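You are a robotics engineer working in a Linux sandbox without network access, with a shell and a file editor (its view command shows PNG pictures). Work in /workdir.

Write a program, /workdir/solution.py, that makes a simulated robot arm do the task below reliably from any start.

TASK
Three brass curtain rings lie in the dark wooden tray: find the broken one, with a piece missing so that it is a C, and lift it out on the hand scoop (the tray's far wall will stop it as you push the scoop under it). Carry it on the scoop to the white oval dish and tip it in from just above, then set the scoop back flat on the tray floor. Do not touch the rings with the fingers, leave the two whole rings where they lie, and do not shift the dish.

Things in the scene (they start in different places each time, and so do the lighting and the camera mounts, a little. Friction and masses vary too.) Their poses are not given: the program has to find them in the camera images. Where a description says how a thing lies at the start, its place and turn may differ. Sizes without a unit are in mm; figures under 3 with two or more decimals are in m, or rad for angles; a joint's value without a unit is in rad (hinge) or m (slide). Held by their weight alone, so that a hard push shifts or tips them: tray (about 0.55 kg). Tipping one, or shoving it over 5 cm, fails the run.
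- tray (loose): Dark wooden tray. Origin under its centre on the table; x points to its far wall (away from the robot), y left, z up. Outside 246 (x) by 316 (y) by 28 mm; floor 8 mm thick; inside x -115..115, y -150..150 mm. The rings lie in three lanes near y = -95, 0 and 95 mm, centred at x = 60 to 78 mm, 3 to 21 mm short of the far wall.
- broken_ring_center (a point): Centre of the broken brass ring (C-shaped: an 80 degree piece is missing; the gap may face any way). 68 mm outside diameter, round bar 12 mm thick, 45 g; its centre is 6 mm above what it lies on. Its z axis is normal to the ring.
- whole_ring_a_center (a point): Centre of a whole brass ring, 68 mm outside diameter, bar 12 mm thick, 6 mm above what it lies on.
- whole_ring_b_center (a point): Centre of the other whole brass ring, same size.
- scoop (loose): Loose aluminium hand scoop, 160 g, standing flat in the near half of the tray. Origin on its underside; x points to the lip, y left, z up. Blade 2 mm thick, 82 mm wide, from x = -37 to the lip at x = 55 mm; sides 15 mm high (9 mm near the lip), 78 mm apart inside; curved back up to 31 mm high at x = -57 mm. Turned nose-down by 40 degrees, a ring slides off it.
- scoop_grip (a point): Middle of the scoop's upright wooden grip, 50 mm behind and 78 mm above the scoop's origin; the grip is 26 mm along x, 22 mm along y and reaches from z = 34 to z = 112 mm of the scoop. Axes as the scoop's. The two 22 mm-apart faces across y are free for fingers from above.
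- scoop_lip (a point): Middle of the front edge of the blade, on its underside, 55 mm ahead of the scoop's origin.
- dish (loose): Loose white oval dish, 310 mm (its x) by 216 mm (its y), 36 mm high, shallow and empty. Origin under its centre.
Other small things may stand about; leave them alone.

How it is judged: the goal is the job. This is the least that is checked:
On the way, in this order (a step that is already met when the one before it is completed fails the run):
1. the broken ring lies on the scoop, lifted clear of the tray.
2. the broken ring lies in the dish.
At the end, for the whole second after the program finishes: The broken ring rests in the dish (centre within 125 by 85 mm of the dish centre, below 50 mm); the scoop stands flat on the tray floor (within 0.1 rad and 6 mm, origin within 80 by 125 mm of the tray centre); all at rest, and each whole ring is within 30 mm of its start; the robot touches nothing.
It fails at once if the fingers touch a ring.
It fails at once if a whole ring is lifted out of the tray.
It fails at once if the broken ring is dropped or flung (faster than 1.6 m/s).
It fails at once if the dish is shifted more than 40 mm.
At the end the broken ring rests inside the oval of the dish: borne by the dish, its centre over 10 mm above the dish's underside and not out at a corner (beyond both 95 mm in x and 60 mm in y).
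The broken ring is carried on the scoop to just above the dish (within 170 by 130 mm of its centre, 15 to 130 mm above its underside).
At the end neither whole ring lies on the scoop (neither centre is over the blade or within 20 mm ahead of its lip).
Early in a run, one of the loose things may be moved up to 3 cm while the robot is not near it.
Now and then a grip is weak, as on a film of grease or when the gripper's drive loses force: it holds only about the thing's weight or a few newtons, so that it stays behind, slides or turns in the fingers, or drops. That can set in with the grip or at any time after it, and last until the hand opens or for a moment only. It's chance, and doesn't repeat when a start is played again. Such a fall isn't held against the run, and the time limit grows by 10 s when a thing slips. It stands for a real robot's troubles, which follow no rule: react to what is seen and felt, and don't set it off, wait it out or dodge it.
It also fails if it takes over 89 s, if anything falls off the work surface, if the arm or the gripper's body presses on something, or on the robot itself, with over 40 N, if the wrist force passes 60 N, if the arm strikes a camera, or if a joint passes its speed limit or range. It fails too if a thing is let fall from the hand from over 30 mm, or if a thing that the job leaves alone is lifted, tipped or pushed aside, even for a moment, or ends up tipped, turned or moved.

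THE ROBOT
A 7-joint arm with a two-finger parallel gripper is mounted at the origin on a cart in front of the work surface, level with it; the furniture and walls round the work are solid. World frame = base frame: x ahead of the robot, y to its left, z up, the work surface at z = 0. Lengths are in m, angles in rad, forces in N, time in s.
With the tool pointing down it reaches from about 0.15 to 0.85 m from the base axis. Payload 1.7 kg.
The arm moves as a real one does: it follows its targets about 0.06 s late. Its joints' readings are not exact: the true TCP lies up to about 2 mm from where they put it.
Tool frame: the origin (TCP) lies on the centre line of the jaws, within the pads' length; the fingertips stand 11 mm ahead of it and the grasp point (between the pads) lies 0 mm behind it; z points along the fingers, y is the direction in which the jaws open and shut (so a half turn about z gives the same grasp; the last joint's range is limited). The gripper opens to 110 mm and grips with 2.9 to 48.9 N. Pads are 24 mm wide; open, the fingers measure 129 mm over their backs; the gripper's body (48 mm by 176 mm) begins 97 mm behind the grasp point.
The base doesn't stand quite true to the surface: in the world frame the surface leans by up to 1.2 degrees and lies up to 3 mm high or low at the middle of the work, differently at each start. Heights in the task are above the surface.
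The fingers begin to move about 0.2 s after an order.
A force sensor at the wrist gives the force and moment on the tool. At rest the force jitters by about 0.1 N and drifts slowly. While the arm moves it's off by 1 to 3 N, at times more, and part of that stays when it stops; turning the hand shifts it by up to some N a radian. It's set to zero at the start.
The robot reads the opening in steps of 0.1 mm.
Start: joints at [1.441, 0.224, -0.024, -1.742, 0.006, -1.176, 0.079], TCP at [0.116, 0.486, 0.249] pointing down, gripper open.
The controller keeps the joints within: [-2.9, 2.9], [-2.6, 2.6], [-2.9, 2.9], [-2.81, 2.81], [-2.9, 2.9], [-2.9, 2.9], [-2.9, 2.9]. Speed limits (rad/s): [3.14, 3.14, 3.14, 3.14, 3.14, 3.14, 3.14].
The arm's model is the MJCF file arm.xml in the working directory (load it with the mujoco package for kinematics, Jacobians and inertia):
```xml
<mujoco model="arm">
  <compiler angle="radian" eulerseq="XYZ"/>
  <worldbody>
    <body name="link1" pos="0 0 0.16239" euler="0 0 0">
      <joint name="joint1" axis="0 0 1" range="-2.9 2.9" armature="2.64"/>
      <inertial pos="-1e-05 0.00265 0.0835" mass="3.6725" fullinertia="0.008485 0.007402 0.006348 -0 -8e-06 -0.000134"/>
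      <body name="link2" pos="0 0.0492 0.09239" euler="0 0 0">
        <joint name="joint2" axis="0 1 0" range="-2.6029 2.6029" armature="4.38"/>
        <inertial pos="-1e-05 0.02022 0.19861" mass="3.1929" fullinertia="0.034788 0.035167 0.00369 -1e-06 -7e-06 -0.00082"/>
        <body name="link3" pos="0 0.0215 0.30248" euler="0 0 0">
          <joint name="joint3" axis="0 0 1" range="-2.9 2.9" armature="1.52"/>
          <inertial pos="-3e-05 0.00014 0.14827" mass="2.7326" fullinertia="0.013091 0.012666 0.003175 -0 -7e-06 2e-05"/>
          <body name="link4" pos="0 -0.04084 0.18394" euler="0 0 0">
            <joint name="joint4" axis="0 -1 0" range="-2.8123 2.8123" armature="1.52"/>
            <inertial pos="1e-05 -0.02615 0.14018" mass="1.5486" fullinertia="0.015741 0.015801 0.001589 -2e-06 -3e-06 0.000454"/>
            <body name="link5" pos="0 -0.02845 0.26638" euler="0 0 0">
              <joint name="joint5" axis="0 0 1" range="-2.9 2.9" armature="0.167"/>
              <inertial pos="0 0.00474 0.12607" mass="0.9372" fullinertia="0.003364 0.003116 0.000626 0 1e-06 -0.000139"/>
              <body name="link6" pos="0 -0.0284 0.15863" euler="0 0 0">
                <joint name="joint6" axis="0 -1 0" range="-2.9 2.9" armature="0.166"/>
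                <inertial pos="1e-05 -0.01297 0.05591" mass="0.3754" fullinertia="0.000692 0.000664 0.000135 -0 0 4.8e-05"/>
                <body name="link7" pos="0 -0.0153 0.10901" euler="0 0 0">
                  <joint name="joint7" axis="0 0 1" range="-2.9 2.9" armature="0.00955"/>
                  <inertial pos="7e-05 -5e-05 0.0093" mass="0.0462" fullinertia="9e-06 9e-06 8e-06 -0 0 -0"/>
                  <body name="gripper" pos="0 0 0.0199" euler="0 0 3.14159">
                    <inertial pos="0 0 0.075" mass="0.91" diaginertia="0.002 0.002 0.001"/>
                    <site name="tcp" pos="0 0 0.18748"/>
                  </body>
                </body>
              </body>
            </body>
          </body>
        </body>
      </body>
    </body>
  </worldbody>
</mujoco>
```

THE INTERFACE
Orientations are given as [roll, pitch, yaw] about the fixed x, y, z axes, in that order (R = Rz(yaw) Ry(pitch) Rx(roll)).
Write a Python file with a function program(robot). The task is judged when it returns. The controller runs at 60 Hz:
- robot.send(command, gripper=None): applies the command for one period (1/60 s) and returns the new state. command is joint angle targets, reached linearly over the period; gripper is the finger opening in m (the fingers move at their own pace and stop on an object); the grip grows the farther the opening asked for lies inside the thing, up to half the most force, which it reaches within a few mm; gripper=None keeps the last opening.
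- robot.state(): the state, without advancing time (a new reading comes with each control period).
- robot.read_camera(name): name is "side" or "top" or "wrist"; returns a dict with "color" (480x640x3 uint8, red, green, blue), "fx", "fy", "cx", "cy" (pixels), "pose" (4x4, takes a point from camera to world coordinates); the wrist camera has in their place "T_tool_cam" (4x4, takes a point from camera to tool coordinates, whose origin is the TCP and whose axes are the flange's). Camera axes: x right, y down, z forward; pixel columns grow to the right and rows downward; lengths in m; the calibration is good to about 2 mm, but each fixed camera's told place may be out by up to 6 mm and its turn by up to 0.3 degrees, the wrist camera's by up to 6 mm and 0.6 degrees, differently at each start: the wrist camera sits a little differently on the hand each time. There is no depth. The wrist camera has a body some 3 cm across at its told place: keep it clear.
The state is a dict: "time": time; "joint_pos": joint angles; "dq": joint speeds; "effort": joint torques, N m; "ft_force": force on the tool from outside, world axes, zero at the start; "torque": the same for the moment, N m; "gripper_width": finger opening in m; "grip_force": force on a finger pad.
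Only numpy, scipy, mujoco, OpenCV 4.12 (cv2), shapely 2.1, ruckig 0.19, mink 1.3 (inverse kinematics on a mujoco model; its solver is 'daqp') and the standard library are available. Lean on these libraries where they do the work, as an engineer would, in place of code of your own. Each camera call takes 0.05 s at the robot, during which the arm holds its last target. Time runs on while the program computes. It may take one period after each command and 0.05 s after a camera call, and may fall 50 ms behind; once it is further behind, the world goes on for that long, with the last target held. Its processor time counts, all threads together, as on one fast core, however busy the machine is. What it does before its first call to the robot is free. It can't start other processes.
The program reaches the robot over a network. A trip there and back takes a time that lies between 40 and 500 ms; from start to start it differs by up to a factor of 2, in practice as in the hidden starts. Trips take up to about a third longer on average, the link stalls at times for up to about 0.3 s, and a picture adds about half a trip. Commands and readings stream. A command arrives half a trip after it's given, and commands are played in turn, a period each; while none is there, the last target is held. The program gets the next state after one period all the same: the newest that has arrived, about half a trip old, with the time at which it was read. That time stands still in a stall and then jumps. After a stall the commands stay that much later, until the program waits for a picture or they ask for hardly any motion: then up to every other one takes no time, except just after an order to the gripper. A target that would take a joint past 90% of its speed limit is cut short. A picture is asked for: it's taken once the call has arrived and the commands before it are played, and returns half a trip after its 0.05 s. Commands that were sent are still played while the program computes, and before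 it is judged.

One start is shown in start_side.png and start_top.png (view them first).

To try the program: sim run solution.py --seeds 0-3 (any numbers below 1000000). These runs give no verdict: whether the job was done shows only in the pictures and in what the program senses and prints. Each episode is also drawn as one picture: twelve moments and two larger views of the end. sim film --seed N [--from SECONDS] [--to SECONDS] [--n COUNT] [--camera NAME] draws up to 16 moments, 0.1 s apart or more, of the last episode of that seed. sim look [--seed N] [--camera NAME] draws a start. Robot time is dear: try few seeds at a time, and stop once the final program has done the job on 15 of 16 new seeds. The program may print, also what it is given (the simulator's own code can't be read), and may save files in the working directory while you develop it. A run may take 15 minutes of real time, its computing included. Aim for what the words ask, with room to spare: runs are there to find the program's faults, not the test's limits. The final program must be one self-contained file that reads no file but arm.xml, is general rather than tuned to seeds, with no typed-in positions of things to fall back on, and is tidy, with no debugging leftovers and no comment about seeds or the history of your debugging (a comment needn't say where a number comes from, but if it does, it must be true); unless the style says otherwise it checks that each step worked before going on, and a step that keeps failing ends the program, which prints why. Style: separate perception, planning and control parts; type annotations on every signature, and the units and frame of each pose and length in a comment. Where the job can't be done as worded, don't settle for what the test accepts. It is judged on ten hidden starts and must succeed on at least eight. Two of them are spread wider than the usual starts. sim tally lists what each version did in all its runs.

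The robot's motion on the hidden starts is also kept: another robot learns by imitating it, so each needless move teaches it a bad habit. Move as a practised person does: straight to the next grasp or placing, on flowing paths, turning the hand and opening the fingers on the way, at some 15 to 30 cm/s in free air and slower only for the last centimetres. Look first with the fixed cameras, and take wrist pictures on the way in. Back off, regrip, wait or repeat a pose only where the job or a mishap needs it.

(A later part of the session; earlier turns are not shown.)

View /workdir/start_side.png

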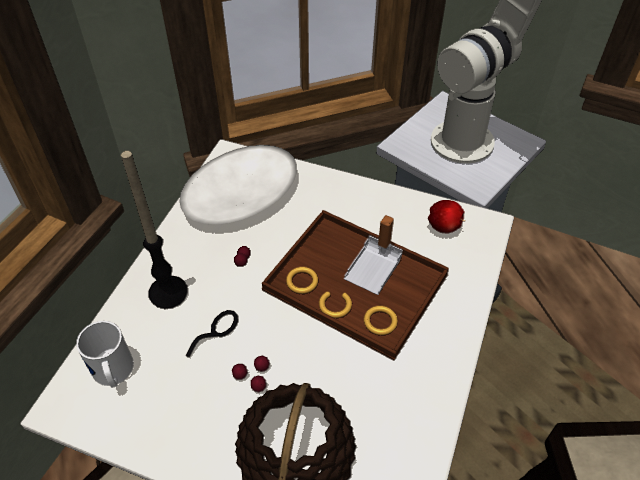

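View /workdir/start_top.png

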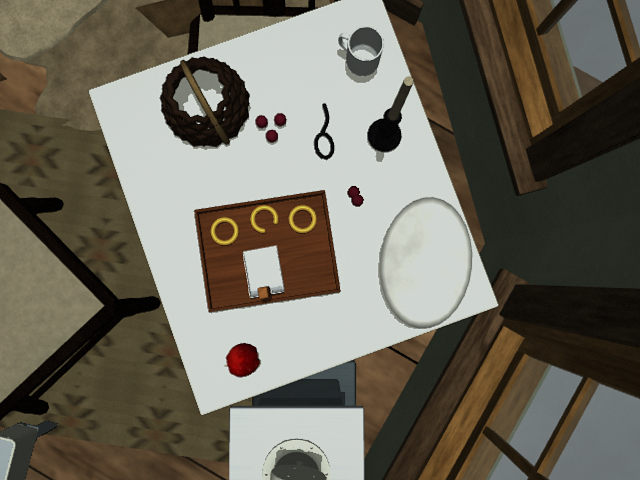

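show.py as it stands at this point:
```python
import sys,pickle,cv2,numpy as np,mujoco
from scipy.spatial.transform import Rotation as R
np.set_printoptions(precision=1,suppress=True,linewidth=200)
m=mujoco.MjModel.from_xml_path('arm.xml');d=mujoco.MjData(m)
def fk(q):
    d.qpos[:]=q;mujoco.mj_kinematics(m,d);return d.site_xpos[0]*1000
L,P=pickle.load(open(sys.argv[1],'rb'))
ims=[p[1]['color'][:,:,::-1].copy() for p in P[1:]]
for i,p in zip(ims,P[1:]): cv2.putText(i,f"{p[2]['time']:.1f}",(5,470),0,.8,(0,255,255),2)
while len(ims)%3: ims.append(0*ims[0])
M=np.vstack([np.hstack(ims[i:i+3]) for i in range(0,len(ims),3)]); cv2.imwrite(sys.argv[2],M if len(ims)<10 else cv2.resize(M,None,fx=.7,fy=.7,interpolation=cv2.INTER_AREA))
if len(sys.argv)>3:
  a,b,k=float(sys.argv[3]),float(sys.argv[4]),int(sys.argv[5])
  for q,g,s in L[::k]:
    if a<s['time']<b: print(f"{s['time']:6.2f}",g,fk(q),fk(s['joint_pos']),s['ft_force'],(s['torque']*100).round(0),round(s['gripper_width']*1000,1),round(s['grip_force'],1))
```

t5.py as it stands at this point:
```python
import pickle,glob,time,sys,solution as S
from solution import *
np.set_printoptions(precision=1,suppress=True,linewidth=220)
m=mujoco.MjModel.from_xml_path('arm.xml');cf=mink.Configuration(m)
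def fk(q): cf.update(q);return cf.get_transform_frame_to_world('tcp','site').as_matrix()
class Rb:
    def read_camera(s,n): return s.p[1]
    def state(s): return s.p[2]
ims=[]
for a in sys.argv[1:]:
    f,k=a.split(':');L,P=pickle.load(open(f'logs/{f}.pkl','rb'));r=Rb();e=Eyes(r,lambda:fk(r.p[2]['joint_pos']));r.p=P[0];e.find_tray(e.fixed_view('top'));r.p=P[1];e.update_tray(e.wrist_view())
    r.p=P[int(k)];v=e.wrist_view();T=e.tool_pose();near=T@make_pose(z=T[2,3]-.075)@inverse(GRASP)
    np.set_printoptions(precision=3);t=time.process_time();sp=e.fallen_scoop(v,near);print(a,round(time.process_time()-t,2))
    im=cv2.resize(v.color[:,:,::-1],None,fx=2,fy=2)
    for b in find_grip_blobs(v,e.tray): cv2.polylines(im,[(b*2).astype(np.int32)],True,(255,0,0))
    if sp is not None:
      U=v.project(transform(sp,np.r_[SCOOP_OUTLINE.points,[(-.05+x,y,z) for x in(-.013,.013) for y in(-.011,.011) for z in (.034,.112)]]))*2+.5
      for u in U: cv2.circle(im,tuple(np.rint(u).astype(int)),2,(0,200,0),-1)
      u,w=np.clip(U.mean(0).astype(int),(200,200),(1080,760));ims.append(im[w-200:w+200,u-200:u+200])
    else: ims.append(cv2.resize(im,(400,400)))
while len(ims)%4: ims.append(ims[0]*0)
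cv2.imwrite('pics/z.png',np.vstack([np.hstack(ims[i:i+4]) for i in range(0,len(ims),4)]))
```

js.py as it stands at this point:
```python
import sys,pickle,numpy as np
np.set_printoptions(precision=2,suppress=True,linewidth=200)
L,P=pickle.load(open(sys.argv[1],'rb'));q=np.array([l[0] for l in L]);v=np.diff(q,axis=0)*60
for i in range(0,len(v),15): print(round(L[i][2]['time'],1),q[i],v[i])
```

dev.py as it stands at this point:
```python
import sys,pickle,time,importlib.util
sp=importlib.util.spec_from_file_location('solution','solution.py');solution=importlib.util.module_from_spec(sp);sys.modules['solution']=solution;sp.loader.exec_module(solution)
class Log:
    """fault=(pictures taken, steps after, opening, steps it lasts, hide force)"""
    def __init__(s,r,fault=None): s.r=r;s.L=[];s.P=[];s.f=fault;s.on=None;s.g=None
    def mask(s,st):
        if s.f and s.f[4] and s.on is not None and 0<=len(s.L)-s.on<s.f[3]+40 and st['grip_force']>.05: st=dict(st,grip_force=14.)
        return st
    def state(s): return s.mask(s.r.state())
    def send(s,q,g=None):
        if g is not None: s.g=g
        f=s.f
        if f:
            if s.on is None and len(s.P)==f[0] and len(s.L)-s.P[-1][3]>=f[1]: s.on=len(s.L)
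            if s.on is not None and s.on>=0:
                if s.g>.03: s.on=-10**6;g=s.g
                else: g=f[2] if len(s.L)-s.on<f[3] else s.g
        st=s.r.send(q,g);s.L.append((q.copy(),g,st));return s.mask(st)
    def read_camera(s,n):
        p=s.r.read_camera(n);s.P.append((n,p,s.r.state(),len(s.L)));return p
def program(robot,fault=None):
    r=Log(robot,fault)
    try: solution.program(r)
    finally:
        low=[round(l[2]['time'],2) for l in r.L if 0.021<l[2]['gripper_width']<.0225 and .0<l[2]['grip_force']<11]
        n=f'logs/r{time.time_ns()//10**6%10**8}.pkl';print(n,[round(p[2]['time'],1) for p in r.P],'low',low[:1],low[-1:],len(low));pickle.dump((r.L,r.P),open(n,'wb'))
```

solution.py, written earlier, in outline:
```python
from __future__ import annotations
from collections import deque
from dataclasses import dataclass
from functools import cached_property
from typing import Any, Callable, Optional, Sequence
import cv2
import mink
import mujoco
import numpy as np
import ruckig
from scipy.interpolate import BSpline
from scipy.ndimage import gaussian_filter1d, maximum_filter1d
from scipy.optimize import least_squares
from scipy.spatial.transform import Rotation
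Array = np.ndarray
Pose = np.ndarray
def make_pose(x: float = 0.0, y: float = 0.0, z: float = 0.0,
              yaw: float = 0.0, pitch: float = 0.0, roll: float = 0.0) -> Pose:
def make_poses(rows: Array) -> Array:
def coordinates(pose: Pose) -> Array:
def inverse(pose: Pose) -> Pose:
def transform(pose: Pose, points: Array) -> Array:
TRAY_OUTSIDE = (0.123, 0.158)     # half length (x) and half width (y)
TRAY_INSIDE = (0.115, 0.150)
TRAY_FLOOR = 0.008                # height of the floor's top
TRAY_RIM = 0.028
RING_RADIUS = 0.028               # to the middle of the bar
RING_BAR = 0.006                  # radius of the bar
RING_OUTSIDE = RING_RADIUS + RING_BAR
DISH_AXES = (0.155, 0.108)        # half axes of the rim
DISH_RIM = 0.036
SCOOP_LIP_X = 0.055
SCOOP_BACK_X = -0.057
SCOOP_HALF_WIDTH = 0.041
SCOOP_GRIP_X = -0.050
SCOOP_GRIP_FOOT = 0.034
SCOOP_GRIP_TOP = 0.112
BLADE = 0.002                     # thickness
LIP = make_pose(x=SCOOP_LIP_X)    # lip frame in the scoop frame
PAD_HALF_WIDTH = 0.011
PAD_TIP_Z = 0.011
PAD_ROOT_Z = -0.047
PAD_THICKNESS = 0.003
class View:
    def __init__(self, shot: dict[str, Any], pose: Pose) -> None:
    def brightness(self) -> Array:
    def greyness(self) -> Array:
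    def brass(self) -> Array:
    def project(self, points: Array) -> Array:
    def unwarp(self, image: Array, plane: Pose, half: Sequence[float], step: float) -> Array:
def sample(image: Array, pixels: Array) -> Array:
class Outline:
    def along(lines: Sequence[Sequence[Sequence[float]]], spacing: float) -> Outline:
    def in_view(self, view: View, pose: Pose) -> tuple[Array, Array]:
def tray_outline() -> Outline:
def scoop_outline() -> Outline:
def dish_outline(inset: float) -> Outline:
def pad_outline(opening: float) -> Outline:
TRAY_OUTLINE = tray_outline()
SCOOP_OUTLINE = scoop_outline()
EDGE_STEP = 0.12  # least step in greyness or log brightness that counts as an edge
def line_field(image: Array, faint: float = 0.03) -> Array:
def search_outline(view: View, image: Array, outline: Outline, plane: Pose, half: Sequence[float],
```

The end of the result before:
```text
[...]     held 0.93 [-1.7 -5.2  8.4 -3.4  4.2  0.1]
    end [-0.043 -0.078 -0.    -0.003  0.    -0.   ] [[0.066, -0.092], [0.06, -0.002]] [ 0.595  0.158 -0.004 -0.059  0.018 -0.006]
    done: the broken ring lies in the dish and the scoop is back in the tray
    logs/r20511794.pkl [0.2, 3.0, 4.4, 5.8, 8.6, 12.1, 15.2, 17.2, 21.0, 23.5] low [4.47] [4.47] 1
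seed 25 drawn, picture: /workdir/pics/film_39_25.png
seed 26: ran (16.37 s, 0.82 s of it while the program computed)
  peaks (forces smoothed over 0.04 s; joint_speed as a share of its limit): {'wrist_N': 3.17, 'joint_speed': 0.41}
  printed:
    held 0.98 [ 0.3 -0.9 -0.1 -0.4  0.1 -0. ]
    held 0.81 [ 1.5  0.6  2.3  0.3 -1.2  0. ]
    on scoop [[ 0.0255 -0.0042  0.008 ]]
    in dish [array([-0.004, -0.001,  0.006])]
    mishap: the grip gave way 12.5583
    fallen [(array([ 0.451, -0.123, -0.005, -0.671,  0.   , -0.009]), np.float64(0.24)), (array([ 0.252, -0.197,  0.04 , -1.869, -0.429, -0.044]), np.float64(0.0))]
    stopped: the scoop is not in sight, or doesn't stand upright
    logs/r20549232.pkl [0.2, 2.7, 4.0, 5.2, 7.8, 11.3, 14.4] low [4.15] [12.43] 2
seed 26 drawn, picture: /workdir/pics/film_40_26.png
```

```bash
cd /workdir; python show.py logs/r20427090.pkl pics/a.png 4.2 6.6 2 | cut -c1-130 | head -40; python t5.py r20458348:-1 r20511794:6 r20511794:7 r20549232:-1 r19954324:-1 r20014574:-1; python js.py logs/r20511794.pkl | sed -n 44,75p
```

View /workdir/pics/z.png

View /workdir/pics/film_39_25.png

```text
  4.42 None [448.3 111.4  79.3] [448.5 111.6  79.4] [-1.1 -1.7 -0.2] [24. 17. 17.] 21.9 24.5
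  4.45 0.0216 [448.3 111.4  79.3] [448.5 111.6  79.5] [-1.1 -1.8 -0.6] [11. 17.  5.] 21.9 24.4
  4.49 0.0216 [448.3 111.4  79.6] [448.5 111.6  79.4] [-1.  -1.7  0. ] [14. 16.  5.] 21.9 24.4
  4.52 0.0216 [448.4 111.6  80.2] [448.5 111.6  79.4] [-1.  -1.6  0. ] [16. 17.  7.] 21.9 24.4
  4.56 0.0216 [448.5 112.5  81.2] [448.5 111.5  79.4] [-1.  -1.5  0.2] [16. 16.  6.] 21.9 24.4
  4.59 0.0216 [448.9 114.4  82.4] [448.5 111.5  79.5] [-0.9 -1.4  0.2] [16. 16.  7.] 21.9 24.4
  4.62 0.0216 [449.4 117.4  83.7] [448.5 111.5  79.4] [-1.  -1.6  0.8] [ 7. 14.  5.] 21.9 13.7
  4.66 0.0216 [450.2 121.6  85.1] [448.5 111.5  79.4] [-1.3 -1.4  0.5] [13. 16.  8.] 22.0 6.9
  4.69 0.0216 [451.1 126.8  86.4] [448.5 111.5  79.5] [-1.  -1.6  0. ] [ 8. 14.  6.] 22.0 5.9
  4.72 None [452.2 132.8  87.7] [448.5 111.5  79.5] [-1.1 -1.8 -0.2] [ 1. 17.  5.] 22.0 5.7
  4.74 None [452.8 136.1  88.3] [448.5 111.5  79.7] [-0.6 -1.6 -0.2] [-2. 10.  1.] 22.0 5.6
  4.78 None [452.8 136.1  88.3] [448.  111.3  80.2] [-0.8 -2.5 -0.4] [ 3. 11.  3.] 22.0 5.6
  5.18 None [452.8 136.1  88.2] [453.  137.4  88.7] [-1.2 -2.  -1.8] [ 4. 28.  3.] 21.9 14.5
  5.22 None [452.8 136.1  88. ] [452.7 137.2  88.5] [-1.1 -2.2 -2. ] [ 3. 26.  2.] 21.9 14.5
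  5.25 None [452.6 136.3  87.4] [452.6 137.2  88.5] [-1.  -2.3 -1.8] [ 0. 26.  2.] 21.9 14.6
  5.29 None [452.4 136.5  86.3] [452.6 137.2  88.5] [-1.1 -1.9 -1.5] [ 4. 24.  3.] 21.9 14.5
  5.32 None [452.2 136.7  85.1] [452.6 137.1  88.5] [-0.9 -2.  -1.5] [ 3. 24.  2.] 21.9 14.5
  5.35 None [451.9 137.   83.9] [452.6 137.1  88.4] [-1.  -1.9 -1.3] [ 6. 26.  3.] 21.9 14.5
  5.39 None [451.7 137.2  82.6] [452.6 136.9  88.5] [-0.9 -2.1 -1.8] [ 3. 24.  3.] 21.9 14.5
  5.42 None [451.5 137.4  81.6] [452.6 136.8  88.4] [-0.8 -2.3 -1.7] [ 3. 23.  5.] 21.9 14.5
  5.44 None [451.3 137.6  80.8] [452.5 136.7  88.3] [-1.  -2.5 -1.6] [ 3. 25.  4.] 21.9 14.5
  5.49 None [451.3 137.7  80.5] [452.8 136.5  87.8] [-1.  -2.3 -1.5] [ 2. 24.  2.] 21.9 14.5
  5.53 None [451.3 137.7  80.5] [453.1 136.4  87.1] [-0.9 -1.9 -1.5] [ 3. 22.  3.] 21.9 14.5
  5.56 0.06 [451.3 137.7  80.5] [453.  136.4  86.1] [-0.7 -2.1 -1.4] [ 4. 22.  3.] 21.9 14.5
  5.59 0.06 [451.3 137.7  80.5] [452.6 136.4  84.8] [-1.  -2.  -1.6] [ 2. 24.  4.] 21.9 14.5
  5.61 0.06 [451.3 137.7  80.5] [452.4 136.5  84.1] [-1.1 -1.9 -2.1] [ 3. 25.  3.] 21.9 14.5
  5.65 0.06 [451.3 137.7  80.5] [451.6 136.6  82.3] [-1.3 -1.4 -1.8] [ 4. 26.  2.] 21.9 14.5
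  5.68 0.06 [451.3 137.7  80.5] [450.9 136.7  81. ] [-1.6 -1.3 -2. ] [ 4. 29.  3.] 21.9 14.5
  5.72 0.06 [451.3 137.7  80.5] [450.5 136.7  80.5] [-5.8 -2.7 17.5] [-25.  34.  -6.] 21.9 14.6
  5.76 0.06 [451.3 137.7  80.5] [450.8 136.9  80.5] [-3.4 -2.4  8.6] [-20.  26.  -3.] 21.9 14.5
  5.79 0.06 [451.3 137.7  80.5] [451.  137.   80.6] [-2.8 -2.5  6.1] [-23.  25.  -3.] 21.9 14.6
  5.81 0.06 [451.3 137.7  80.5] [451.1 137.   80.6] [-2.5 -2.5  6.1] [-21.  23.  -3.] 21.9 14.6
  5.86 0.06 [451.3 137.7  80.5] [451.1 137.1  80.6] [-2.6 -2.6  6. ] [-22.  24.  -1.] 21.9 14.6
  5.88 0.06 [451.3 137.7  80.5] [451.1 137.1  80.6] [-2.5 -2.5  6.1] [-21.  23.  -1.] 21.9 14.6
  5.92 0.06 [451.3 137.7  80.5] [451.1 137.1  80.6] [-2.5 -2.6  5.9] [-20.  24.  -2.] 21.9 14.6
  5.95 0.06 [451.3 137.7  80.5] [451.1 137.1  80.6] [-0.9 -1.8  1.1] [ 2. 10.  3.] 22.1 0.0
  5.98 0.06 [451.3 137.7  80.5] [451.2 137.2  80.5] [-1.  -1.8  0.7] [ 4. 13.  4.] 24.5 0.0
  6.44 None [451.3 137.7  80.5] [451.1 137.3  80.4] [-1.2 -1.9  0.4] [ 2. 14.  4.] 60.0 0.0
  6.47 0.02 [451.4 137.6  80.4] [451.1 137.3  80.4] [-0.8 -2.1  0.3] [ 5. 14.  3.] 60.0 0.0
  6.51 0.02 [451.6 137.5  80.3] [451.1 137.3  80.4] [-0.9 -1.9  0.5] [ 2. 16.  3.] 60.0 0.0
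fallen [(array([ 0.275, -0.309,  0.007, -2.127, -0.192, -0.133]), np.float64(-0.12)), (array([ 0.545, -0.27 ,  0.009, -0.425,  0.072,  0.187]), np.float64(0.21))]
r20458348:-1 1.18
fallen [(array([ 0.424, -0.151,  0.012, -0.846, -0.214,  0.064]), np.float64(0.53)), (array([ 0.22 , -0.138,  0.057, -1.451,  0.116, -0.596]), np.float64(0.04))]
r20511794:6 1.14
fallen [(array([ 0.427, -0.15 ,  0.012, -0.891, -0.275,  0.024]), np.float64(0.56)), (array([ 0.226, -0.173,  0.042, -1.301,  0.318, -0.617]), np.float64(0.01))]
r20511794:7 1.15
fallen [(array([ 0.45 , -0.124, -0.006, -0.697,  0.002, -0.009]), np.float64(0.26)), (array([ 0.251, -0.198,  0.038, -1.869, -0.427, -0.046]), np.float64(0.0))]
r20549232:-1 1.15
fallen [(array([ 0.351, -0.151,  0.002, -0.868, -0.11 ,  0.117]), np.float64(0.26)), (array([ 0.259, -0.284,  0.018, -2.119, -0.026, -0.052]), np.float64(0.11))]
r19954324:-1 1.13
fallen [(array([ 0.47 , -0.117,  0.025,  0.188,  0.231, -0.395]), np.float64(0.09)), (array([ 0.378, -0.306,  0.068, -0.016, -0.668, -0.676]), np.float64(-0.33))]
r20014574:-1 1.13
13.0 [-0.1   0.12 -0.   -2.05  0.01 -1.03  0.17] [ 0.63 -0.47  0.01 -0.32 -0.14  0.62  0.5 ]
13.3 [ 0.03  0.08  0.   -2.08 -0.01 -0.95  0.27] [0. 0. 0. 0. 0. 0. 0.]
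13.5 [ 0.03  0.08  0.   -2.08 -0.01 -0.95  0.27] [0. 0. 0. 0. 0. 0. 0.]
13.8 [ 0.03  0.08  0.   -2.08 -0.01 -0.95  0.27] [0. 0. 0. 0. 0. 0. 0.]
14.0 [ 0.03  0.08  0.   -2.08 -0.01 -0.95  0.27] [ 0.   -0.   -0.    0.    0.   -0.01 -0.  ]
14.3 [ 0.04  0.04  0.   -2.08 -0.02 -0.98  0.27] [ 0.14 -0.56 -0.   -0.21 -0.07 -0.14  0.16]
14.5 [ 0.11 -0.16  0.   -2.22 -0.06 -0.95  0.37] [ 0.4  -0.82  0.01 -0.66 -0.23  0.2   0.52]
14.8 [ 0.18 -0.28  0.   -2.31 -0.1  -0.93  0.45] [ 0.05 -0.07 -0.   -0.06 -0.03  0.01  0.06]
15.9 [ 0.18 -0.28  0.   -2.32 -0.1  -0.92  0.47] [-0.05  0.01 -0.   -0.09 -0.08  0.18  0.28]
16.2 [ 0.15 -0.27  0.   -2.37 -0.17 -0.81  0.66] [-0.13  0.12  0.04 -0.34 -0.53  0.65  1.33]
16.4 [-0.01 -0.23  0.14 -2.47 -0.31 -0.64  1.02] [-1.08  0.14  1.02 -0.42 -0.65  0.62  1.55]
16.7 [-0.09 -0.19  0.22 -2.53 -0.5  -0.56  1.36] [ 0.28  0.13 -0.25 -0.03 -0.43  0.04  0.62]
17.8 [-0.02 -0.17  0.17 -2.53 -0.55 -0.56  1.43] [ 0.34  0.15 -0.18 -0.03 -0.44  0.01  0.59]
18.0 [-0.06 -0.07  0.28 -2.58 -0.82 -0.54  1.81] [ 0.07  0.66  0.   -0.15 -1.47  0.18  1.68]
18.3 [-0.07  0.08  0.21 -2.6  -1.17 -0.45  2.1 ] [-0.14  0.59 -0.31 -0.05 -1.58  0.34  1.24]
18.5 [-0.09  0.17  0.15 -2.6  -1.44 -0.4   2.32] [ 0.11  0.09 -0.18  0.02 -0.2   0.05  0.15]
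18.8 [-0.08  0.18  0.14 -2.6  -1.45 -0.39  2.32] [0. 0. 0. 0. 0. 0. 0.]
19.0 [-0.08  0.18  0.14 -2.6  -1.45 -0.39  2.32] [0. 0. 0. 0. 0. 0. 0.]
19.3 [-0.05  0.16  0.11 -2.59 -1.35 -0.39  2.23] [ 0.08 -0.35  0.05  0.19  1.72 -0.04 -1.67]
19.5 [-0.34 -0.    0.47 -2.53 -0.73 -0.48  1.61] [-1.03 -0.54  1.36  0.53  2.51 -0.62 -2.64]
19.8 [-0.02  0.    0.15 -2.29 -0.3  -0.65  0.97] [ 0.39  0.2  -0.15  0.5   0.63 -0.3  -1.38]
20.0 [ 0.08  0.07  0.11 -2.18 -0.19 -0.69  0.67] [ 0.41  0.38 -0.12  0.46  0.33 -0.15 -1.06]
20.3 [ 0.19  0.18  0.09 -2.07 -0.14 -0.72  0.47] [ 0.36  0.41 -0.09  0.33  0.07  0.01 -0.33]
20.5 [ 0.24  0.24  0.07 -2.03 -0.14 -0.7   0.46] [ 0.08  0.04 -0.07  0.02  0.02  0.02 -0.  ]
21.1 [ 0.25  0.25  0.05 -2.04 -0.13 -0.69  0.45] [ 0.03  0.14 -0.06 -0.09  0.02  0.24 -0.13]
21.4 [ 0.26  0.31  0.04 -2.07 -0.13 -0.6   0.41] [ 0.02  0.23 -0.04 -0.12 -0.01  0.35 -0.08]
21.6 [ 0.26  0.34  0.03 -2.08 -0.13 -0.55  0.4 ] [ 0.03  0.07 -0.03 -0.03  0.    0.1  -0.01]
21.9 [ 0.27  0.35  0.02 -2.09 -0.13 -0.54  0.4 ] [0. 0. 0. 0. 0. 0. 0.]
22.1 [ 0.27  0.35  0.02 -2.09 -0.13 -0.54  0.4 ] [0. 0. 0. 0. 0. 0. 0.]
22.4 [ 0.27  0.35  0.02 -2.09 -0.13 -0.54  0.4 ] [ 0.02 -0.02 -0.02  0.01  0.02 -0.02 -0.02]
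22.6 [ 0.28  0.3   0.02 -2.08 -0.11 -0.59  0.39] [ 0.04 -0.39 -0.02  0.1   0.09 -0.49 -0.08]
22.9 [ 0.29  0.21  0.01 -2.04 -0.09 -0.72  0.37] [ 0.03 -0.25 -0.01  0.11  0.04 -0.36 -0.03]
```

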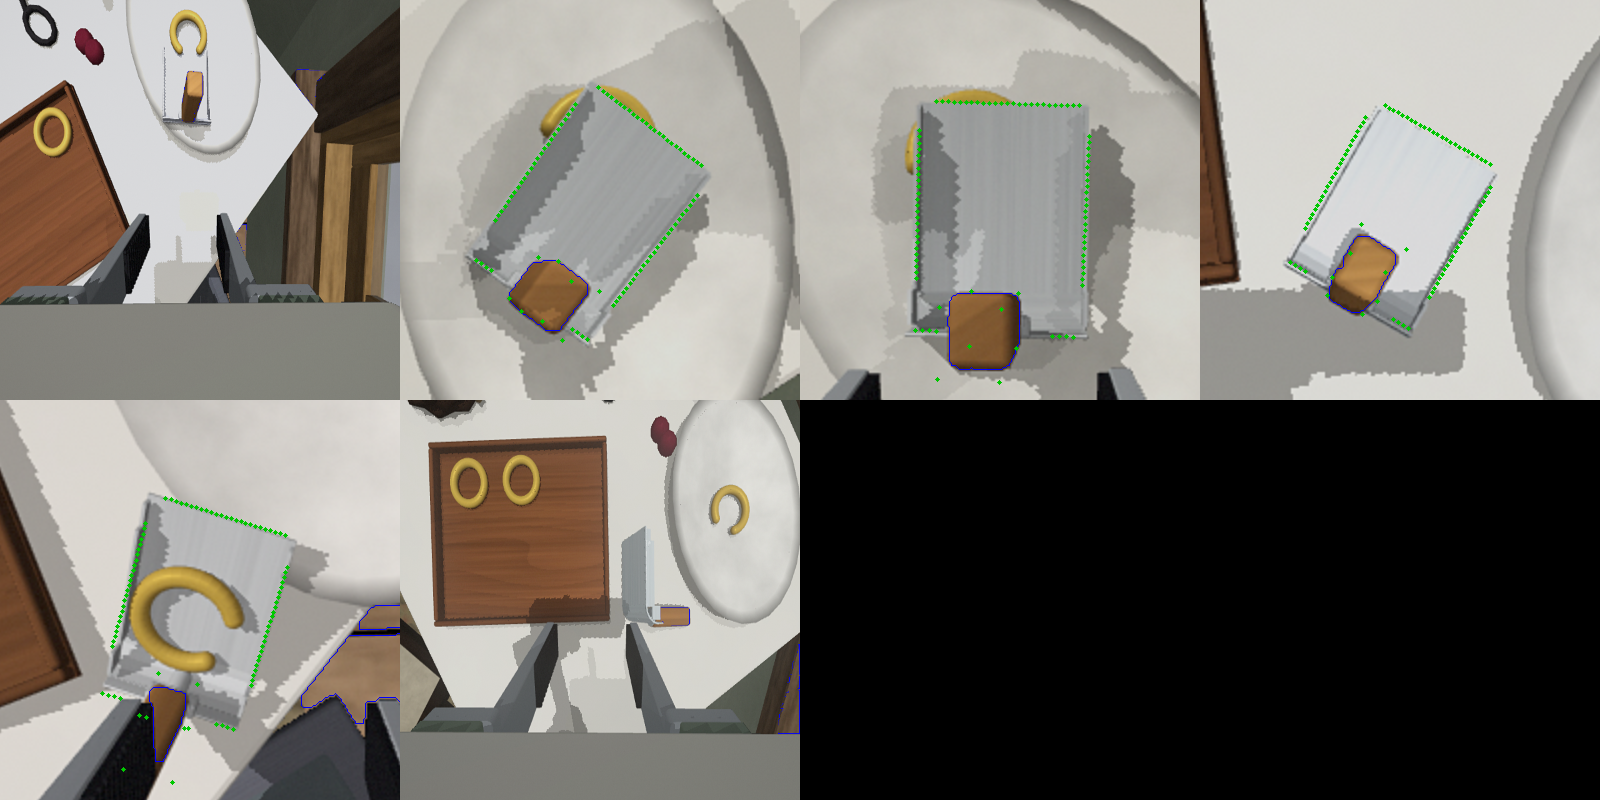

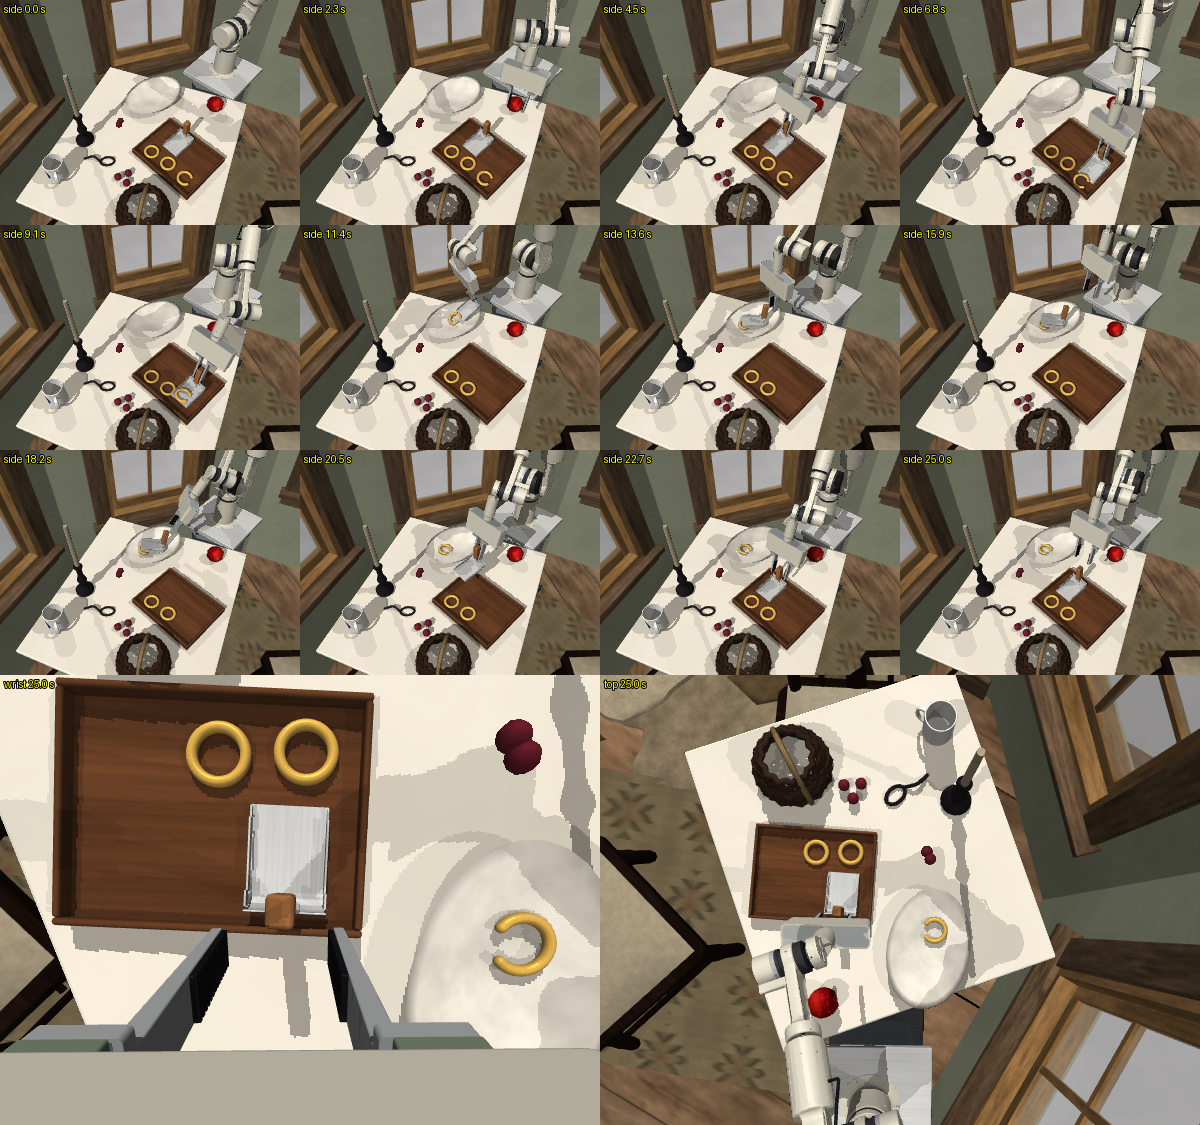

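```bash
cd /workdir; cat > t6.py <<'E'
import pickle,glob,solution as S
from solution import *
np.set_printoptions(precision=0,suppress=True,linewidth=220)
class Rb:
    def read_camera(s,n): return s.p[1]
    def state(s): return s.p[2]
m=mujoco.MjModel.from_xml_path('arm.xml');cf=mink.Configuration(m)
def fk(q): cf.update(q);return cf.get_transform_frame_to_world('tcp','site').as_matrix()
for f in sorted(glob.glob('logs/r*.pkl')):
    L,P=pickle.load(open(f,'rb'));r=Rb();e=Eyes(r,lambda:fk(r.p[2]['joint_pos']));o=[]
    for k in (0,1):
        r.p=P[k]
        if k==0: v=e.fixed_view('top');e.find_tray(v);e.update_dish(v);d0=e.dish
        else: v=e.wrist_view();e.update_tray(v)
        e.update_rings(v);s=e.standing_scoop(v,e.tray)
        o.append(np.r_[e.tray[:2,3],(inverse(e.tray)@s)[:2,3],e.broken_ring,np.ravel(e.whole_rings)]*1000)
    r.p=P[2];e.update_dish(e.fixed_view('top'))
    print(f,o[1]-o[0],(e.dish-d0)[:2,3]*1000,e.dish[:2,3]*1000,o[0][:2])
E
python t6.py; python show.py logs/r20267198.pkl pics/a.png 11.6 12 1 | cut -c1-130
cat > sweep.py <<'E'
import sys; sys.path.insert(0,'.')
from dev import solution as S
import numpy as np,pickle,time
def program(robot):
    sh=robot.read_camera('top');pickle.dump(sh,open(f'data/s{time.time_ns()}.pkl','wb'))
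E
sim run sweep.py --seeds 100-129 | tail -1
```

```text
logs/r19544366.pkl [ 4. -2. -1. -0.  0. -0.  0. -0.  0. -1.] [0. 0.] [ 560. -250.] [551. 106.]
logs/r19544905.pkl [-0.  5. -1.  0.  0. -1.  0. -1. -0. -1.] [  0. -10.] [ 565. -360.] [587. 147.]
logs/r19545685.pkl [-0. -0. -1.  0.  0. -1.  0. -0.  0. -1.] [5. 0.] [ 520. -235.] [590. 127.]
logs/r19545917.pkl [-2.  1. -0.  1. -0. -0. -0.  0. -0. -0.] [ 0. -0.] [ 530. -345.] [564.  94.]
logs/r19903336.pkl [-2. -4. -1.  0. -0. -1.  0. -0. -0. -0.] [-0. -0.] [ 520. -230.] [570. 146.]
logs/r19908187.pkl [-3. -1. -0.  0. -0.  1.  0. -0. -0. -1.] [0. 0.] [ 530. -340.] [476. 122.]
logs/r19909064.pkl [-0.  1. -0. -0.  0. -1.  0. -1.  0. -1.] [-0. -0.] [ 485. -265.] [531. 142.]
logs/r19910367.pkl [-7. -2. -1. -0.  0. -1.  0. -1.  0. -0.] [ 0. -0.] [ 430. -285.] [561. 100.]
logs/r19954324.pkl [ 8. -0. -0.  0. -0. -1. -0. -0. -0. -1.] [ 0. -0.] [ 430. -275.] [500.  65.]
logs/r19985297.pkl [-1. -5. -1.  0.  0. -1. -0. -0.  0. -0.] [-0. 10.] [ 410. -275.] [562.  79.]
logs/r20014574.pkl [-5. -3. -0.  0. -0. -0.  0. -0.  0. -1.] [-0.  0.] [ 535. -245.] [591. 132.]
logs/r20065475.pkl [ 3. -5. -1. -0. -0. -0. -0. -0. -1. -0.] [ 0. -0.] [ 475. -360.] [628.  70.]
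logs/r20254358.pkl [ 5. -3. -1. -0. -1. -0. -0. -1. -1. -1.] [-0.  0.] [ 530. -250.] [549. 136.]
logs/r20258370.pkl [ 3.  5. -1. -0. -0. -1. -0. -1. -1. -0.] [0. 0.] [ 555. -290.] [602.  85.]
logs/r20260759.pkl [-2. -5. -0. -1. -0. -1.  0. -1.  0. -1.] [0. 0.] [ 475. -250.] [557. 127.]
logs/r20267198.pkl [-0. -3. -0.  1. -0. -1. -0. -0. -0. -0.] [-0.  0.] [ 535. -340.] [558. 165.]
logs/r20288620.pkl [ 2.  6. -1. -0.  0. -1. -0. -0.  0. -1.] [-0.  0.] [ 545. -260.] [500. 144.]
logs/r20289044.pkl [-3. -8. -0.  0.  0. -1.  0. -1. -0. -1.] [0. 5.] [ 410. -150.] [571. 171.]
logs/r20290042.pkl [-5. -8. -0.  0. -1.  1. -0.  0. -0. -0.] [0. 0.] [ 480. -285.] [496. 100.]
logs/r20299700.pkl [ 1.  2. -0.  1.  0. -0. -0. -1. -0. -1.] [-0. -0.] [ 440. -210.] [577. 143.]
logs/r20427090.pkl [-3.  3. -1.  0. -0. -0. -0. -1. -0. -1.] [-5.  5.] [ 475. -355.] [549. 114.]
logs/r20458348.pkl [ 6. -7. -1. -0.  0. -1.  0. -1. -1. -1.] [-5. -0.] [ 570. -295.] [512.  87.]
logs/r20511794.pkl [ 6.  3. -0. -0.  0. -0.  0. -1.  0. -1.] [-5.  5.] [ 410. -145.] [590. 156.]
logs/r20549232.pkl [ 5. -4. -0.  0.  1.  0.  0. -1.  1. -1.] [-0. -5.] [ 415. -300.] [557. 127.]
 11.62 0.0216 [ 472.  -300.   144.5] [ 445.  -284.3  134.1] [ 0.2 -1.1 -2. ] [ -8. -18.  -4.] 21.9 14.5
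 11.63 0.0216 [ 473.2 -300.8  144.9] [ 446.2 -285.1  134.9] [ 0.  -0.9 -1.5] [ -8. -18.  -4.] 21.9 14.5
 11.65 0.0216 [ 474.4 -301.5  145.3] [ 447.5 -285.9  135.6] [-0.7 -0.7 -1.6] [ -8. -18.  -5.] 21.9 13.8
 11.67 0.0216 [ 475.5 -302.3  145.6] [ 448.8 -286.7  136.3] [-0.5 -1.4 -1.6] [-13. -23.  -4.] 21.9 14.3
 11.68 0.0216 [ 476.6 -302.9  145.9] [ 450.  -287.5  137. ] [ 0.  -1.8 -1.4] [-13. -27.  -6.] 21.9 13.0
 11.70 0.0216 [ 477.5 -303.5  146.1] [ 451.3 -288.3  137.7] [-0.1 -1.4 -1.5] [-16. -25.  -5.] 21.9 14.1
 11.72 0.0216 [ 478.4 -304.   146.3] [ 452.6 -289.1  138.4] [-0.2 -2.3 -1.9] [-13. -24.  -5.] 21.9 14.4
 11.74 0.0216 [ 479.1 -304.5  146.5] [ 454.6 -290.4  139.4] [-0.5 -1.3 -1.3] [-14. -27.  -5.] 21.9 14.5
 11.76 0.0216 [ 479.7 -304.9  146.7] [ 455.9 -291.2  140.1] [ 0.5 -1.6 -0.7] [-15. -30.  -5.] 21.9 14.5
 11.78 0.0216 [ 480.2 -305.2  146.8] [ 457.3 -292.1  140.7] [ 0.  -1.3 -1.6] [-17. -30.  -4.] 21.9 11.0
 11.79 0.0216 [ 480.6 -305.4  146.9] [ 458.6 -292.9  141.3] [ 1.1 -1.8 -1.9] [-18. -33.  -4.] 21.9 13.2
 11.81 0.0216 [ 480.8 -305.6  146.9] [ 459.9 -293.8  141.9] [ 0.3 -1.8 -1.8] [-20. -36.  -6.] 21.9 14.3
 11.82 0.0216 [ 481.1 -305.8  147. ] [ 461.3 -294.6  142.5] [ 0.1 -1.1 -1.2] [-19. -36.  -5.] 21.9 14.5
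 11.83 0.0216 [ 481.2 -305.9  147. ] [ 462.  -295.   142.8] [ 0.3 -1.1 -1. ] [-20. -38.  -6.] 21.9 14.5
 11.83 0.0216 [ 481.3 -305.9  147. ] [ 462.  -295.   142.8] [ 0.3 -1.1 -1. ] [-20. -38.  -6.] 21.9 14.5
 11.85 0.0216 [ 481.4 -306.   147. ] [ 463.3 -295.9  143.4] [-0.7 -1.4 -1.6] [-21. -38.  -4.] 21.9 14.5
 11.87 0.0216 [ 481.4 -306.   147.1] [ 464.7 -296.8  143.9] [-0.1 -1.6 -1.7] [-22. -40.  -6.] 21.9 14.5
 11.88 0.0216 [ 481.4 -306.   147.1] [ 466.  -297.6  144.4] [ 0.  -1.8 -1.5] [-24. -40.  -5.] 21.9 14.5
 11.90 0.0216 [ 481.4 -306.   147.1] [ 467.4 -298.5  144.9] [-0.6 -1.4 -1.2] [-24. -42.  -6.] 21.9 14.5
30 run
```

```bash
cd /workdir; cat > t7.py <<'E'
import pickle,glob,solution as S
from solution import *
np.set_printoptions(precision=2,suppress=True,linewidth=220)
class Rb:
    def read_camera(s,n): return s.p[1]
    def state(s): return s.p[2]
m=mujoco.MjModel.from_xml_path('arm.xml');cf=mink.Configuration(m)
def fk(q): cf.update(q);return cf.get_transform_frame_to_world('tcp','site').as_matrix()
for f in sorted(glob.glob('logs/r*.pkl')):
    L,P=pickle.load(open(f,'rb'));r=Rb();e=Eyes(r,lambda:fk(r.p[2]['joint_pos']))
    if len(P)!=8 or P[5][0]!='wrist': continue
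    r.p=P[0];e.find_tray(e.fixed_view('top'));r.p=P[1];e.update_tray(e.wrist_view());t0=e.tray;r.p=P[2];e.update_dish(e.fixed_view('top'))
    r.p=P[5];v=e.wrist_view();d,s=search_outline(v,v.brightness,dish_outline(.003),e.dish,(.05,.05),.003,np.radians(np.arange(-10,11,5)))
    r.p=P[7];e.update_tray(e.wrist_view())
    print(f,((d-e.dish)[:2,3]*1000).round(),round(s,2),((e.tray-t0)[:3,3]*1000).round(1))
print()
for f in sorted(glob.glob('data/s*.pkl')):
    sh=pickle.load(open(f,'rb'));v=View(sh,sh['pose']);e=Eyes(None,None)
    g,sc=search_outline(v,v.greyness,TRAY_OUTLINE,WORKSPACE,WORKSPACE_HALF,0.008,np.radians(np.arange(-60,61,6)));e.tray,su=fit_outline(v,v.greyness,TRAY_OUTLINE,g,(0.01,0.01,1e-4,0.1,1e-4,1e-4),(5,2))
    rs=find_rings(v,e.floor,np.subtract(TRAY_INSIDE,.024));s=e.standing_scoop(v,e.tray);_,ss=fit_outline(v,v.greyness,SCOOP_OUTLINE,s,(1e-4,)*6,(2,))
    white=((v.greyness>0.65)&(v.brightness>np.log(90))).astype(np.float32)
    d,ds=search_outline(v,v.brightness,dish_outline(.003),WORKSPACE,WORKSPACE_HALF,.005,np.radians(np.arange(-90,90,10)),white)
    hsv=cv2.cvtColor(v.color,cv2.COLOR_RGB2HSV);a=np.linspace(0,6.28,40);U=v.project(rs[0].centre+.028*np.c_[np.cos(a),np.sin(a),0*a]).round().astype(int);h=hsv[U[:,1],U[:,0]]
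    print(coordinates(e.tray)[[0,1,3]],round(sc,2),round(su,2),np.array([r.cover for r in rs]),coordinates(inverse(e.tray)@s)[[0,1,3]],round(ss,2),coordinates(d)[[0,1,3]],round(ds,2),h.min(0),h.max(0),v.color[200,360 if 0 else 130])
E
python t7.py
```

```text
logs/r19544366.pkl [ 0. -5.] 0.45 [-0.8 -0.3 -0.9]
logs/r19544905.pkl [-1. 10.] 0.39 [ 0.  -0.1 -0.8]
logs/r19545685.pkl [-5. -2.] 0.45 [-0.1  0.1 -0.7]
logs/r19903336.pkl [-6. -4.] 0.37 [ 0.3 -0.  -1. ]
logs/r19908187.pkl [-8. -1.] 0.41 [-0.8 -0.1 -1.8]
logs/r19909064.pkl [-8.  1.] 0.39 [-0.4  0.  -0.8]
logs/r19910367.pkl [-14.  -2.] 0.42 [-0.7 -0.5 -0.8]
logs/r20254358.pkl [-1. -5.] 0.38 [-0.7 -0.5 -0.5]
logs/r20258370.pkl [5. 2.] 0.42 [-1.1 -0.2 -1.2]
logs/r20260759.pkl [-4. -4.] 0.45 [-1.2 -0.7 -1.4]
logs/r20267198.pkl [-0. -8.] 0.36 [-0.8 -0.4 -1.4]
logs/r20288620.pkl [-8.  7.] 0.32 [-1.2 -0.7 -1.2]
logs/r20289044.pkl [-14. -14.] 0.45 [-0.3  0.2 -0.8]
logs/r20290042.pkl [-12.  -3.] 0.42 [-0.7 -0.1 -1.6]
logs/r20299700.pkl [-5. -5.] 0.42 [-0.8  0.4 -1.6]

[0.52 0.07 0.11] 0.78 1.0 [1.   1.   0.85] [-0.04 -0.    0.01] 1.0 [ 0.48 -0.33 -0.52] 0.86 [ 21 181 192] [ 21 187 224] [230 231 225]
[0.61 0.14 0.14] 0.73 1.0 [1.   1.   0.83] [-0.04  0.03 -0.09] 1.0 [ 0.48 -0.32 -0.17] 0.79 [ 23 156 224] [ 30 175 232] [226 228 224]
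[ 0.53  0.15 -0.08] 0.79 1.0 [1.   1.   0.85] [-0.05  0.04 -0.07] 1.0 [ 0.51 -0.26  0.35] 0.81 [ 21 159 181] [ 25 169 247] [95 85 60]
[ 0.55  0.12 -0.18] 0.78 1.0 [1.   1.   0.83] [-0.05  0.05  0.1 ] 1.0 [ 0.56 -0.27  0.  ] 0.75 [ 22 146 216] [ 30 166 231] [224 228 224]
[ 0.56  0.09 -0.15] 0.73 1.0 [1.   1.   0.83] [-0.05  0.05  0.01] 1.0 [ 0.49 -0.29  0.35] 0.84 [ 21 175 126] [ 23 186 241] [208 209 194]
[0.51 0.14 0.05] 0.73 1.0 [1.   1.   0.83] [-0.05  0.01  0.06] 1.0 [ 0.47 -0.22 -0.35] 0.81 [ 23 167 182] [ 28 183 234] [231 234 227]
[ 0.54  0.08 -0.07] 0.77 1.0 [1.   1.   0.83] [-0.05 -0.   -0.05] 1.0 [ 0.5  -0.27 -0.17] 0.8 [ 22 179 170] [ 23 185 198] [197 202 201]
[ 0.54  0.07 -0.01] 0.82 1.0 [1.   1.   0.83] [-0.05  0.06 -0.06] 1.0 [ 0.54 -0.25  0.  ] 0.79 [ 20 180 107] [ 21 190 190] [222 222 205]
[ 0.51  0.06 -0.06] 0.77 1.0 [1.   1.   0.82] [-0.05  0.06  0.02] 1.0 [ 0.42 -0.3   0.  ] 0.84 [ 21 178 177] [ 22 184 210] [78 72 49]
[0.55 0.14 0.  ] 0.82 1.0 [1.   1.   0.83] [-0.05  0.04  0.07] 1.0 [ 0.54 -0.25  0.  ] 0.77 [ 20 181 137] [ 21 189 177] [194 192 171]
[ 0.57  0.11 -0.06] 0.77 1.0 [1.   1.   0.82] [-0.05 -0.01  0.01] 1.0 [ 0.51 -0.36  0.35] 0.87 [ 19 180 146] [ 21 188 218] [216 217 202]
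[ 0.59  0.07 -0.17] 0.74 1.0 [1.   1.   0.83] [-0.05  0.05 -0.02] 1.0 [ 0.49 -0.23 -0.35] 0.75 [ 20 184 194] [ 21 190 224] [222 216 190]
[ 0.55  0.13 -0.19] 0.79 1.0 [1.   1.   0.82] [-0.04  0.05 -0.03] 1.0 [ 0.56 -0.27 -0.17] 0.85 [ 19 184 157] [ 20 190 185] [197 192 176]
[0.55 0.15 0.08] 0.8 1.0 [1.   1.   0.83] [-0.04 -0.02  0.07] 1.0 [ 0.48 -0.33 -0.35] 0.81 [ 23 156 207] [ 30 177 217] [211 215 213]
[ 0.5   0.08 -0.04] 0.76 1.0 [1.   1.   0.85] [-0.05  0.01 -0.04] 1.0 [ 0.51 -0.3  -0.17] 0.82 [ 24 149 208] [ 31 171 217] [207 213 213]
[0.59 0.08 0.04] 0.78 1.0 [1.   1.   0.83] [-0.05 -0.05  0.07] 1.0 [ 0.48 -0.31 -0.35] 0.82 [ 23 147 195] [ 30 169 216] [214 216 207]
[0.6  0.14 0.18] 0.7 1.0 [1.   1.   0.82] [-0.05 -0.07  0.03] 1.0 [ 0.46 -0.19 -0.17] 0.8 [ 19 163 169] [ 24 177 224] [219 223 221]
[ 0.55  0.15 -0.06] 0.76 1.0 [1.   1.   0.83] [-0.05 -0.    0.08] 1.0 [ 0.42 -0.26 -0.52] 0.79 [ 21 170 215] [ 25 185 243] [100  91  62]
[ 0.59  0.16 -0.14] 0.75 1.0 [1.   1.   0.83] [-0.05 -0.05  0.01] 1.0 [ 0.5  -0.33  0.17] 0.84 [ 21 147 149] [ 22 172 217] [224 227 215]
[ 0.49  0.1  -0.04] 0.82 1.0 [1.   1.   0.83] [-0.05  0.04  0.04] 1.0 [ 0.49 -0.32 -0.17] 0.81 [ 21 183 169] [ 22 188 195] [195 198 197]
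[0.52 0.13 0.06] 0.77 1.0 [1.   1.   0.83] [-0.05 -0.07 -0.07] 1.0 [ 0.54 -0.28  0.  ] 0.83 [ 21 153 228] [ 29 178 234] [228 231 230]
[0.51 0.06 0.03] 0.8 1.0 [1.   1.   0.85] [-0.05  0.02  0.04] 1.0 [ 0.42 -0.32 -0.17] 0.82 [ 20 160 152] [ 21 171 177] [208 208 195]
[ 0.59  0.1  -0.12] 0.79 1.0 [1.   1.   0.85] [-0.05  0.   -0.07] 1.0 [ 0.56 -0.26  0.17] 0.64 [ 19 181 188] [ 20 187 226] [222 219 198]
[ 0.57  0.09 -0.07] 0.74 1.0 [1.   1.   0.83] [-0.05 -0.08  0.06] 1.0 [ 0.41 -0.22  0.  ] 0.83 [ 20 155 138] [ 21 170 198] [206 205 188]
[0.63 0.07 0.1 ] 0.78 1.0 [1.   1.   0.83] [-0.04 -0.08  0.09] 1.0 [ 0.53 -0.29  0.17] 0.83 [ 19 181 123] [ 20 189 211] [225 222 205]
[ 0.57  0.09 -0.13] 0.75 1.0 [1.   1.   0.83] [-0.05  0.03 -0.05] 1.0 [ 0.56 -0.31  0.  ] 0.83 [ 20 163 186] [ 25 174 208] [93 86 65]
[0.55 0.15 0.13] 0.76 1.0 [1.   1.   0.83] [-0.05  0.03 -0.09] 1.0 [ 0.42 -0.27  0.  ] 0.84 [ 20 172 151] [ 21 180 172] [168 169 157]
[0.63 0.06 0.2 ] 0.79 1.0 [1.   1.   0.83] [-0.05 -0.08 -0.09] 1.0 [ 0.53 -0.27 -0.17] 0.86 [ 21 183 164] [ 22 190 190] [212 217 200]
[ 0.59  0.15 -0.04] 0.8 1.0 [1.   1.   0.83] [-0.05 -0.03  0.1 ] 1.0 [ 0.57 -0.26 -0.17] 0.82 [ 21 170 209] [ 24 182 248] [229 230 218]
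[ 0.6   0.18 -0.01] 0.81 1.0 [1.   1.   0.83] [-0.05 -0.04 -0.07] 1.0 [ 0.46 -0.23  0.35] 0.84 [ 20 187 146] [ 21 195 185] [197 193 177]
```

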